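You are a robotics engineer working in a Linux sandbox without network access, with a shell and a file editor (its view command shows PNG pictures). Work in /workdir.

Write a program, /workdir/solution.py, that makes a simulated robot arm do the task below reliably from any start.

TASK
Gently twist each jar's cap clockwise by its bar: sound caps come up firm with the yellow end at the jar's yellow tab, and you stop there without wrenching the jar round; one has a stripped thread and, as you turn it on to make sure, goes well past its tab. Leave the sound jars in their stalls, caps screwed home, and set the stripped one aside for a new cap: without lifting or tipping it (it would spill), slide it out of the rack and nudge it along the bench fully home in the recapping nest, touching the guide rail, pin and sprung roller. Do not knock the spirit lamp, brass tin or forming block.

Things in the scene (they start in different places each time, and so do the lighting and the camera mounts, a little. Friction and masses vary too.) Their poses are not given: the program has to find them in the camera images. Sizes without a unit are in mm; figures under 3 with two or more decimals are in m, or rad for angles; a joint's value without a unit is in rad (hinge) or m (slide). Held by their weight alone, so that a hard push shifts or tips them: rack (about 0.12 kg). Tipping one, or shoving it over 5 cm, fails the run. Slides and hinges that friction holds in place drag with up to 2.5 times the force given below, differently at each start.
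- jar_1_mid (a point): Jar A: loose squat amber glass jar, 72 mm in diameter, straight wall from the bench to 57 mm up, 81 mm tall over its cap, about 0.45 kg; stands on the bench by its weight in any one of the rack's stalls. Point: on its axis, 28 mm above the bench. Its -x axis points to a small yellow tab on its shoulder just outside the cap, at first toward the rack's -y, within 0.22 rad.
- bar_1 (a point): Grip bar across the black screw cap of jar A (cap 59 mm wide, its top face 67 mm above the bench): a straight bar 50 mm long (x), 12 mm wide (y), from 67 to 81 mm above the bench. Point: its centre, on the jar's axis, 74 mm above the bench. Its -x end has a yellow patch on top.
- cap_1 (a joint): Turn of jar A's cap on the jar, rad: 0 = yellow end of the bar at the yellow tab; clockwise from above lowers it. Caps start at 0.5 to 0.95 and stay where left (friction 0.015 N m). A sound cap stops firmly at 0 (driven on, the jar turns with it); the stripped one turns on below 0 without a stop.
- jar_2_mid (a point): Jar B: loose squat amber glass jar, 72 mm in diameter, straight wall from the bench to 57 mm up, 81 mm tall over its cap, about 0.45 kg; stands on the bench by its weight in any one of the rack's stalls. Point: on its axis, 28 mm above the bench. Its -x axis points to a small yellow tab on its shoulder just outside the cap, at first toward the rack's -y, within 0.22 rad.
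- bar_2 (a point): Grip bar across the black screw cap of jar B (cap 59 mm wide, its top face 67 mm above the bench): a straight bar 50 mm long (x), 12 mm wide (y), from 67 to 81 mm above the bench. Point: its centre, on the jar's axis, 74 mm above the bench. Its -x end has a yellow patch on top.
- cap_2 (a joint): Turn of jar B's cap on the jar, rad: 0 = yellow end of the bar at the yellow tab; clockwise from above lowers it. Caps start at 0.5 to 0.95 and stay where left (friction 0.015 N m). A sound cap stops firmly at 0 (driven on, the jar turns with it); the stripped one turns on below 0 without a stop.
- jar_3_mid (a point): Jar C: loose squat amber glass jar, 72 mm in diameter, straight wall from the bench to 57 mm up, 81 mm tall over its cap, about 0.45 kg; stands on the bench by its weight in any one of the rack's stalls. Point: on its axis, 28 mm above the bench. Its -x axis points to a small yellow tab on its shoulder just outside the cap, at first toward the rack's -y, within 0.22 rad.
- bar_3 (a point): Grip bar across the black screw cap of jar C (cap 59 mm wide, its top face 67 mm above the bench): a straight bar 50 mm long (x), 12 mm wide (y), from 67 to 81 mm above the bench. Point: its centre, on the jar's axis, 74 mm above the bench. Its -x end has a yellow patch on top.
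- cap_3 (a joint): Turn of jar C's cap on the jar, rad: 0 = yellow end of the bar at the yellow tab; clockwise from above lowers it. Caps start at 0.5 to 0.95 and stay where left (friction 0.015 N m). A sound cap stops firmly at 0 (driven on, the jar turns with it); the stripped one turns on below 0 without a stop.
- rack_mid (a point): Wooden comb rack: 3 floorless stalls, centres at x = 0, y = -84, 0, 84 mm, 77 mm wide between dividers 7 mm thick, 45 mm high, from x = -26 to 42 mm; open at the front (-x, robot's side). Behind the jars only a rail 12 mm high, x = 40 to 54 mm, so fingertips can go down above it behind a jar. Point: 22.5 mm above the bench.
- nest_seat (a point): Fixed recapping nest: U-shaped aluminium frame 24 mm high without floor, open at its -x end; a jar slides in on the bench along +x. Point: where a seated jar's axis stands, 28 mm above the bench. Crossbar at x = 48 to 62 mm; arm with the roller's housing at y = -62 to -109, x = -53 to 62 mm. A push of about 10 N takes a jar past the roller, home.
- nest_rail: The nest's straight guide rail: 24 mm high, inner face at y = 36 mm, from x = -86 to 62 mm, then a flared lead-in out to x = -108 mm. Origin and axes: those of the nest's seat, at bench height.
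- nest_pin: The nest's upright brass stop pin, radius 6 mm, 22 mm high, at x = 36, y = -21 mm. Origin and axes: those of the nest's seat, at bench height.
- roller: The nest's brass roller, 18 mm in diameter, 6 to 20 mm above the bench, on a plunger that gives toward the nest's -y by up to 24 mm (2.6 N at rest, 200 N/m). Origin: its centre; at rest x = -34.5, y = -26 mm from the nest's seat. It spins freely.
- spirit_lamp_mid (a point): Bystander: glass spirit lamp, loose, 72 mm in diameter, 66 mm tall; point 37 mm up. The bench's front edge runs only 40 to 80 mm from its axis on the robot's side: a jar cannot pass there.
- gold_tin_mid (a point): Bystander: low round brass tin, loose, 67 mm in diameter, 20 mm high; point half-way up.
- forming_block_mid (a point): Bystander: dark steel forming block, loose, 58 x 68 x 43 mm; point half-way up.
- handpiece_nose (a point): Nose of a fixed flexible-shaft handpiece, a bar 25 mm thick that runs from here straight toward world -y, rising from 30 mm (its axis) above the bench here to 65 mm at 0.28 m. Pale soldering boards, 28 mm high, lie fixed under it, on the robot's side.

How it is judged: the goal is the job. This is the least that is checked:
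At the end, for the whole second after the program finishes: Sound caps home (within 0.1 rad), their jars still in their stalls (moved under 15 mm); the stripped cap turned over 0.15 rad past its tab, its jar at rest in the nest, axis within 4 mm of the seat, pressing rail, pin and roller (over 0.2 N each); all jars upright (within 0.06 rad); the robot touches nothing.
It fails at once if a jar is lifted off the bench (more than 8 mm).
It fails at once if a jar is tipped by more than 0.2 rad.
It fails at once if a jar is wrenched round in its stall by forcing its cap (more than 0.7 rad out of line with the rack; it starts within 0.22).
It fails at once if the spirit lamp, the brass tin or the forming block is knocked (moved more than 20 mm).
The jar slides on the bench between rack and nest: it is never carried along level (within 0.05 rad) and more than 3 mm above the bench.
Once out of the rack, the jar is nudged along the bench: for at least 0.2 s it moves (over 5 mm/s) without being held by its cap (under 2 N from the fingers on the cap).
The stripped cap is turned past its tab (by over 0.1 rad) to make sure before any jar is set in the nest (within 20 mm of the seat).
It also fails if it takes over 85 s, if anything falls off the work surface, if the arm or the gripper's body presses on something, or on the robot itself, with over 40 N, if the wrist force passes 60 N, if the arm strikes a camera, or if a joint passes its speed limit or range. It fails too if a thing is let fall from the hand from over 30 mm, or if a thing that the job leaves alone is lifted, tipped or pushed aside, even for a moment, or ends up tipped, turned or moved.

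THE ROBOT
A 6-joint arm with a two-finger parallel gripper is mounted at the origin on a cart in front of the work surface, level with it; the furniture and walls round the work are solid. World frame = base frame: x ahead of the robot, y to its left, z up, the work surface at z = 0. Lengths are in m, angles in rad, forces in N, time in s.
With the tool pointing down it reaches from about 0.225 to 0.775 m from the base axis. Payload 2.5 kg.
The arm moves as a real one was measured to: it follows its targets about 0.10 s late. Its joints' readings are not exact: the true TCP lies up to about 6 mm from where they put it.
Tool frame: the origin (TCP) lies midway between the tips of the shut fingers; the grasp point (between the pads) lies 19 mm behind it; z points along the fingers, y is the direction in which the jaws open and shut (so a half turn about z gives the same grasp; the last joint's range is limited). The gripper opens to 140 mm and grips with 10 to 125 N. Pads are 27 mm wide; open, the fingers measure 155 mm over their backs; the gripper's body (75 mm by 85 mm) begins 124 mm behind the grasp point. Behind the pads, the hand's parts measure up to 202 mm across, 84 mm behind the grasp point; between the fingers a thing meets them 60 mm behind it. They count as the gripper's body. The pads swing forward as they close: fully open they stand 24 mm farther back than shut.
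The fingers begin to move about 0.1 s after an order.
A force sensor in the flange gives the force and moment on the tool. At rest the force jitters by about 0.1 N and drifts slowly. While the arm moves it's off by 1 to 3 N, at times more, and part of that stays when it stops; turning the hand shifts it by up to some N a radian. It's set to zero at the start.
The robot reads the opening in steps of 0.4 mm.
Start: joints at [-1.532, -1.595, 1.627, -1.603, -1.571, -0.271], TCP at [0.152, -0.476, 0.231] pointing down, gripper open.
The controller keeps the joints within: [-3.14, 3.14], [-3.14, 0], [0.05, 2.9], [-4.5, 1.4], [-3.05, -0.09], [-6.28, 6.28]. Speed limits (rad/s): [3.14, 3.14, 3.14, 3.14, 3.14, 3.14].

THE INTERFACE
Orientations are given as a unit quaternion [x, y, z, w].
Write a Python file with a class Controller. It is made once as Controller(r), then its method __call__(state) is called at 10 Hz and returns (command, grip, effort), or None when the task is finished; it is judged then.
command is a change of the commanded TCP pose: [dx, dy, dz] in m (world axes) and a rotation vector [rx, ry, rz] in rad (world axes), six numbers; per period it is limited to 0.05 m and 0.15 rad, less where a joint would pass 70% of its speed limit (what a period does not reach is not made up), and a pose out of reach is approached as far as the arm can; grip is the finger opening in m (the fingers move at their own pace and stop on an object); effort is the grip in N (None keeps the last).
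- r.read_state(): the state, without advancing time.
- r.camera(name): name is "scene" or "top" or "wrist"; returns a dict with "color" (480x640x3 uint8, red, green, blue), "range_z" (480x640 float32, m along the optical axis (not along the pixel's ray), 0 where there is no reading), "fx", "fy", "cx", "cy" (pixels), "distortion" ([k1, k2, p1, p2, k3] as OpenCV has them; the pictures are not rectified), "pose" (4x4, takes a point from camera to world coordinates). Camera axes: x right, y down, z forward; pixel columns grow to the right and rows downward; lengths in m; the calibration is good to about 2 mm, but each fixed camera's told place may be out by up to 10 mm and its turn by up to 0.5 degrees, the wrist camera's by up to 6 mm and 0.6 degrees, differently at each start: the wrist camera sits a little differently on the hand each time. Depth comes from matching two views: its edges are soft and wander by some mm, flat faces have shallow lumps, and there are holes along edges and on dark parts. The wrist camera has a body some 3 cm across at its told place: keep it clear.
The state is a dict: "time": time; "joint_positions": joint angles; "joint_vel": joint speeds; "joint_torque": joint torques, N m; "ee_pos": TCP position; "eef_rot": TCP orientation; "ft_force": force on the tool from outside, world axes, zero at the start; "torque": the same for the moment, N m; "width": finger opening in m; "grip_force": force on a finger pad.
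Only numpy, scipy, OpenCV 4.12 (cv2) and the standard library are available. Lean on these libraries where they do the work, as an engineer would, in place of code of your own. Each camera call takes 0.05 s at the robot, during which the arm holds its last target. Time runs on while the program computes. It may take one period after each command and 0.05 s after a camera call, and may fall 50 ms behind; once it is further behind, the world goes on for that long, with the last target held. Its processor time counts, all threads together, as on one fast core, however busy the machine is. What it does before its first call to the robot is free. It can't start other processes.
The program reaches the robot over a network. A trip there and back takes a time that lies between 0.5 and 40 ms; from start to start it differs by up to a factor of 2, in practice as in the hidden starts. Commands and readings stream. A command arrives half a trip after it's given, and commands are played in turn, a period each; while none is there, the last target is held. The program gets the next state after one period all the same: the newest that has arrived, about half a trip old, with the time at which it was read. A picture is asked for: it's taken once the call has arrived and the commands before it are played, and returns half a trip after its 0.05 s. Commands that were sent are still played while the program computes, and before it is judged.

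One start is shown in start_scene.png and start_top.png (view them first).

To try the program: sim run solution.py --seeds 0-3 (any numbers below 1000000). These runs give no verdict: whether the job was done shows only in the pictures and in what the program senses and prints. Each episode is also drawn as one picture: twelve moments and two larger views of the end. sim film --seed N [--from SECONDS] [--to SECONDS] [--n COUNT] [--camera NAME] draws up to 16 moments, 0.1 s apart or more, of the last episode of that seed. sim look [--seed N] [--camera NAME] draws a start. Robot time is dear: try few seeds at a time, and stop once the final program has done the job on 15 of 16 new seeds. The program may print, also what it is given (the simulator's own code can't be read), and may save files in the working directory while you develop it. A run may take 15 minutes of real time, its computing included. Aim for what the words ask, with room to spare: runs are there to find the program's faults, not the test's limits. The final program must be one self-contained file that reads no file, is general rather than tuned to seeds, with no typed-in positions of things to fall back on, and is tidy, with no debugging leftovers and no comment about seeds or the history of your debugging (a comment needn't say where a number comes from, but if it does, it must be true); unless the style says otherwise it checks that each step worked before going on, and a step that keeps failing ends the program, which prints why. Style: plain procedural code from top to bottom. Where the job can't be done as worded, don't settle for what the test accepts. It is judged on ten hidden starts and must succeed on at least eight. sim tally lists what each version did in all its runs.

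```bash
cd /workdir; ls -la; sim --help; nproc; python3 -V
```

View /workdir/start_scene.png

View /workdir/start_top.png

```text
total 844
drwxr-xr-x  3 agent agent   4096 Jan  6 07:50 .
drwxr-xr-x 23 root  root    4096 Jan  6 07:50 ..
drwxr-xr-x  2 agent agent   4096 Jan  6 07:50 pics
-rw-r--r--  1 agent agent 497857 Jan  1  1970 start_scene.png
-rw-r--r--  1 agent agent 350068 Jan  1  1970 start_top.png
usage: sim [-h] {run,look,film,tally} ...

positional arguments:
  {run,look,film,tally}

options:
  -h, --help            show this help message and exit
4
Python 3.13.15
```

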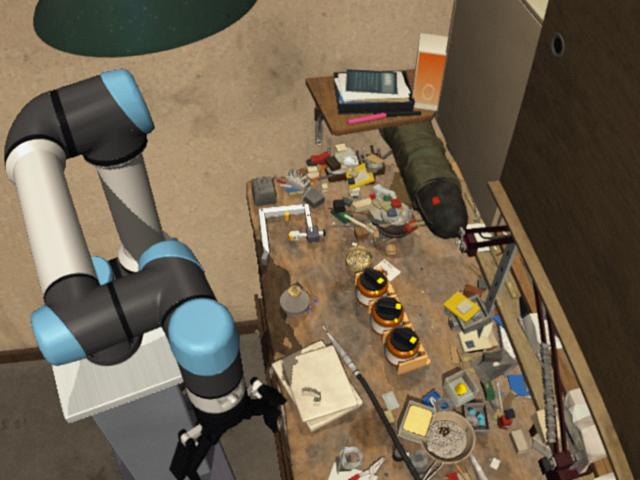

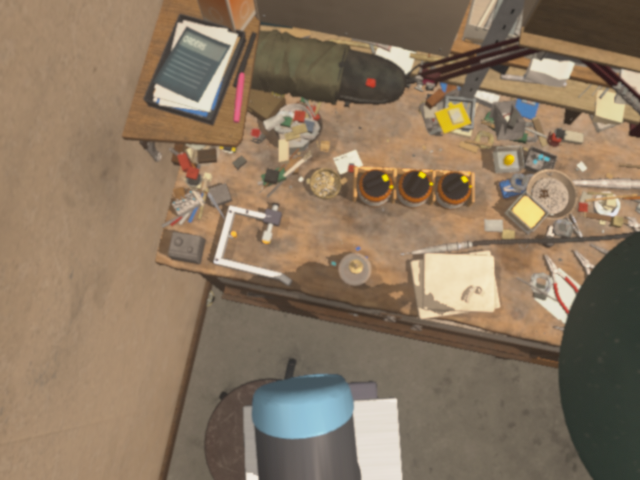

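```bash
cd /workdir; for c in run look film tally; do sim $c -h; done; ls pics; python3 -c "import matplotlib; print(matplotlib.__version__)"; pip list 2>/dev/null
```

```bash
cd /workdir; for s in 1 2 3 4 5 6; do sim look --seed $s --camera top; done; sim look --seed 1 --camera wrist; ls pics
```

```text
usage: sim run [-h] [--seeds SEEDS] [--film] program

positional arguments:
  program

options:
  -h, --help     show this help message and exit
  --seeds SEEDS
  --film
usage: sim look [-h] [--seed SEED] [--camera CAMERA]

options:
  -h, --help       show this help message and exit
  --seed SEED
  --camera CAMERA
usage: sim film [-h] [--seed SEED] [--from START] [--to STOP] [--n N]
                [--camera CAMERA]

options:
  -h, --help       show this help message and exit
  --seed SEED
  --from START
  --to STOP
  --n N
  --camera CAMERA
usage: sim tally [-h] [program]

positional arguments:
  program

options:
  -h, --help  show this help message and exit
Traceback (most recent call last):
  File "<string>", line 1, in <module>
    import matplotlib; print(matplotlib.__version__)
    ^^^^^^^^^^^^^^^^^
ModuleNotFoundError: No module named 'matplotlib'
```

```text
picture: /workdir/pics/look_1.png
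picture: /workdir/pics/look_2.png
picture: /workdir/pics/look_3.png
picture: /workdir/pics/look_4.png
picture: /workdir/pics/look_5.png
picture: /workdir/pics/look_6.png
picture: /workdir/pics/look_7.png
look_1.png
look_2.png
look_3.png
look_4.png
look_5.png
look_6.png
look_7.png
```

```bash
cd /workdir; python3 -c "
import cv2,numpy as np
im=[cv2.imread(f'pics/look_{i}.png') for i in range(1,8)]
print([i.shape for i in im])
c=[cv2.resize(i[90:350,140:560],None,fx=2,fy=2,interpolation=cv2.INTER_CUBIC) for i in im[:6]]
cv2.imwrite('m.png',np.vstack([np.hstack(c[i:i+2]) for i in (0,2,4)]))"
```

View /workdir/m.png

View /workdir/pics/look_7.png

```text
[(480, 640, 3), (480, 640, 3), (480, 640, 3), (480, 640, 3), (480, 640, 3), (480, 640, 3), (480, 640, 3)]
```

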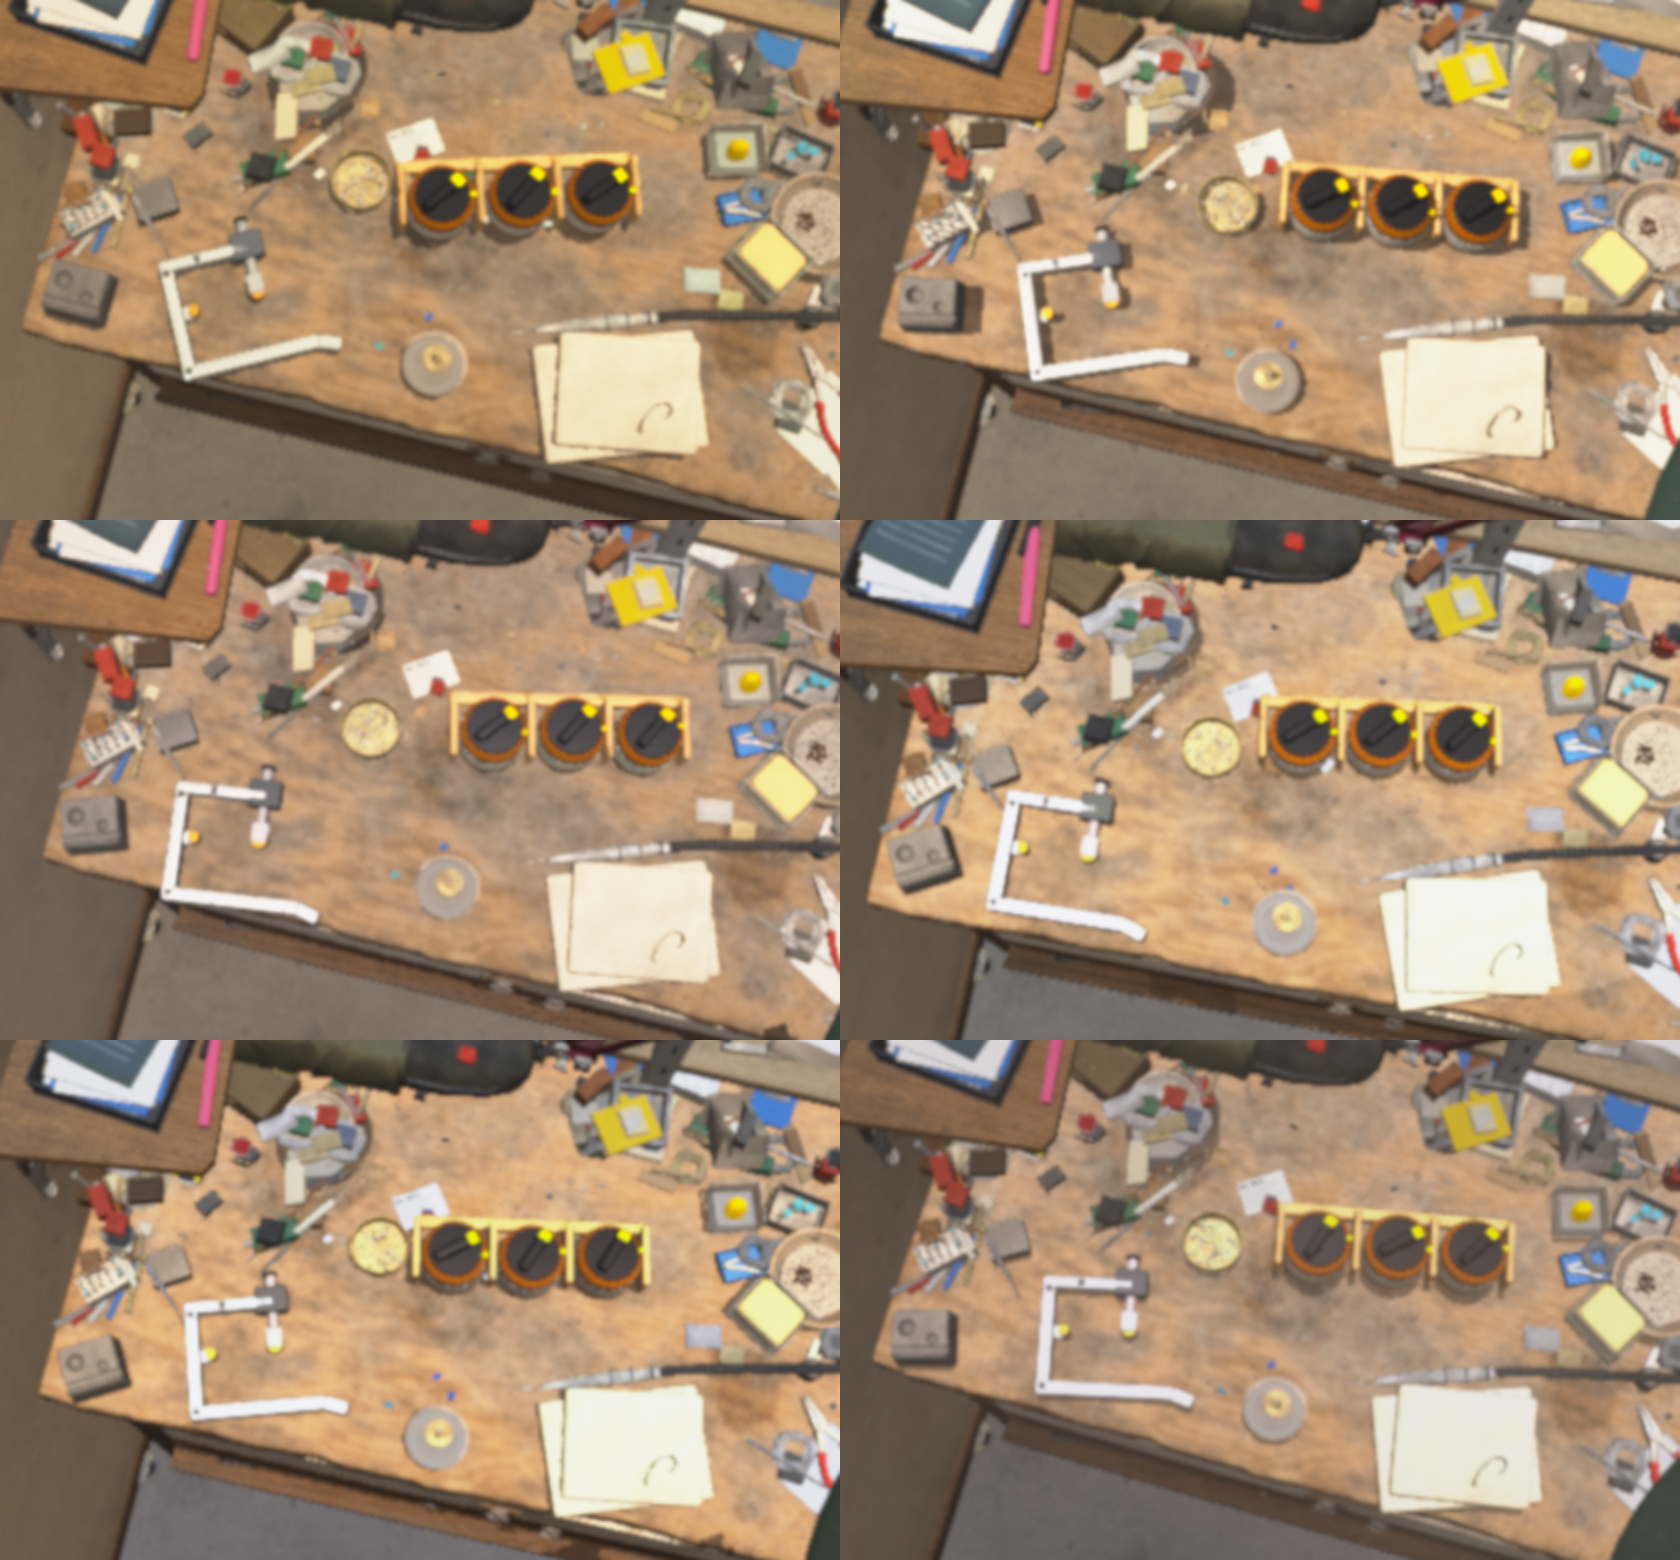

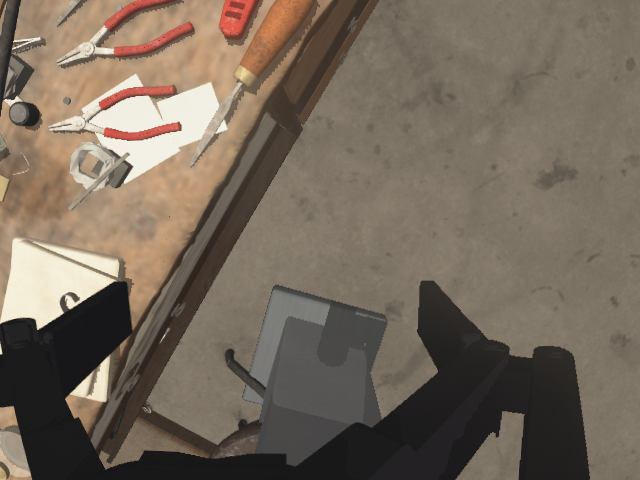

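```bash
cd /workdir; mkdir -p d; cat > dump.py <<'E'
import pickle,numpy as np,os
class Controller:
    def __init__(s,r):
        s.r=r
    def __call__(s,st):
        d={n:s.r.camera(n) for n in('scene','top','wrist')}
        d['st']=st
        print(st)
        for n in('scene','top','wrist'): print(n,{k:v for k,v in d[n].items() if k not in('color','range_z')})
        pickle.dump(d,open('d/start.pkl','wb'))
        return None
E
sim run dump.py --seeds 1; ls d
```

```text
seed 1: ran (1.46 s)
  peaks (forces smoothed over 0.04 s; joint_speed as a share of its limit): {'wrist_N': 0.03, 'joint_speed': 0.0}
  printed:
    {'time': 0.0, 'joint_positions': array([-1.532304, -1.5945  ,  1.6272  , -1.603512, -1.5708  , -0.271296]), 'joint_vel': array([-0.00083972,  0.00062034, -0.00217575, -0.00075579,  0.0032587 ,
            0.00215845]), 'joint_torque': array([ 3.35000100e-02, -2.24873725e+01, -2.37091594e+01, -2.68434202e+00,
            2.22457502e-02,  3.01172667e-02]), 'ee_pos': array([ 0.15243753, -0.47620923,  0.23120006]), 'eef_rot': array([ 8.07730477e-01, -5.89551929e-01,  3.41954002e-06,  7.28643909e-06]), 'ft_force': array([0., 0., 0.]), 'torque': array([0.01072043, 0.00714654, 0.00403958]), 'grip_force': 0.0, 'width': 0.13986}
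    scene {'fx': 632.3870120228536, 'fy': 632.3870120228536, 'cx': 312.52914687268185, 'cy': 245.82523285782378, 'distortion': array([-0.23196172,  0.        ,  0.        ,  0.        ,  0.        ]), 'pose': array([[ 0.90917754, -0.31987027,  0.26660683,  0.13503575],
           [-0.41640499, -0.69569601,  0.58533234, -0.8710769 ],
           [-0.0017531 , -0.64318743, -0.76570677,  1.20653631],
           [ 0.        ,  0.        ,  0.        ,  1.        ]])}
    top {'fx': 639.3436190466114, 'fy': 639.3436190466114, 'cx': 319.2296688142082, 'cy': 233.1962512048814, 'distortion': array([-0.11762368,  0.        ,  0.        ,  0.        ,  0.        ]), 'pose': array([[-1.88547197e-02, -9.82989470e-01,  1.82691548e-01,
             2.43353993e-01],
           [-9.99822041e-01,  1.84238677e-02, -4.05544992e-03,
            -7.02142391e-03],
           [ 6.20579668e-04, -1.82735501e-01, -9.83161915e-01,
             1.35340121e+00],
           [ 0.00000000e+00,  0.00000000e+00,  0.00000000e+00,
             1.00000000e+00]])}
    wrist {'fx': 439.2559410644363, 'fy': 439.2559410644363, 'cx': 320.39263131055066, 'cy': 247.24480499057108, 'distortion': array([-0.10928637,  0.        ,  0.        ,  0.        ,  0.        ]), 'pose': array([[-9.52552716e-01, -2.97674532e-01, -6.35074410e-02,
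             1.55729362e-01],
           [-3.04373129e-01,  9.31197583e-01,  2.00569340e-01,
            -5.47980556e-01],
           [-5.66408963e-04,  2.10382828e-01, -9.77618916e-01,
             4.55153830e-01],
           [ 0.00000000e+00,  0.00000000e+00,  0.00000000e+00,
             1.00000000e+00]])}
1 run
start.pkl
```

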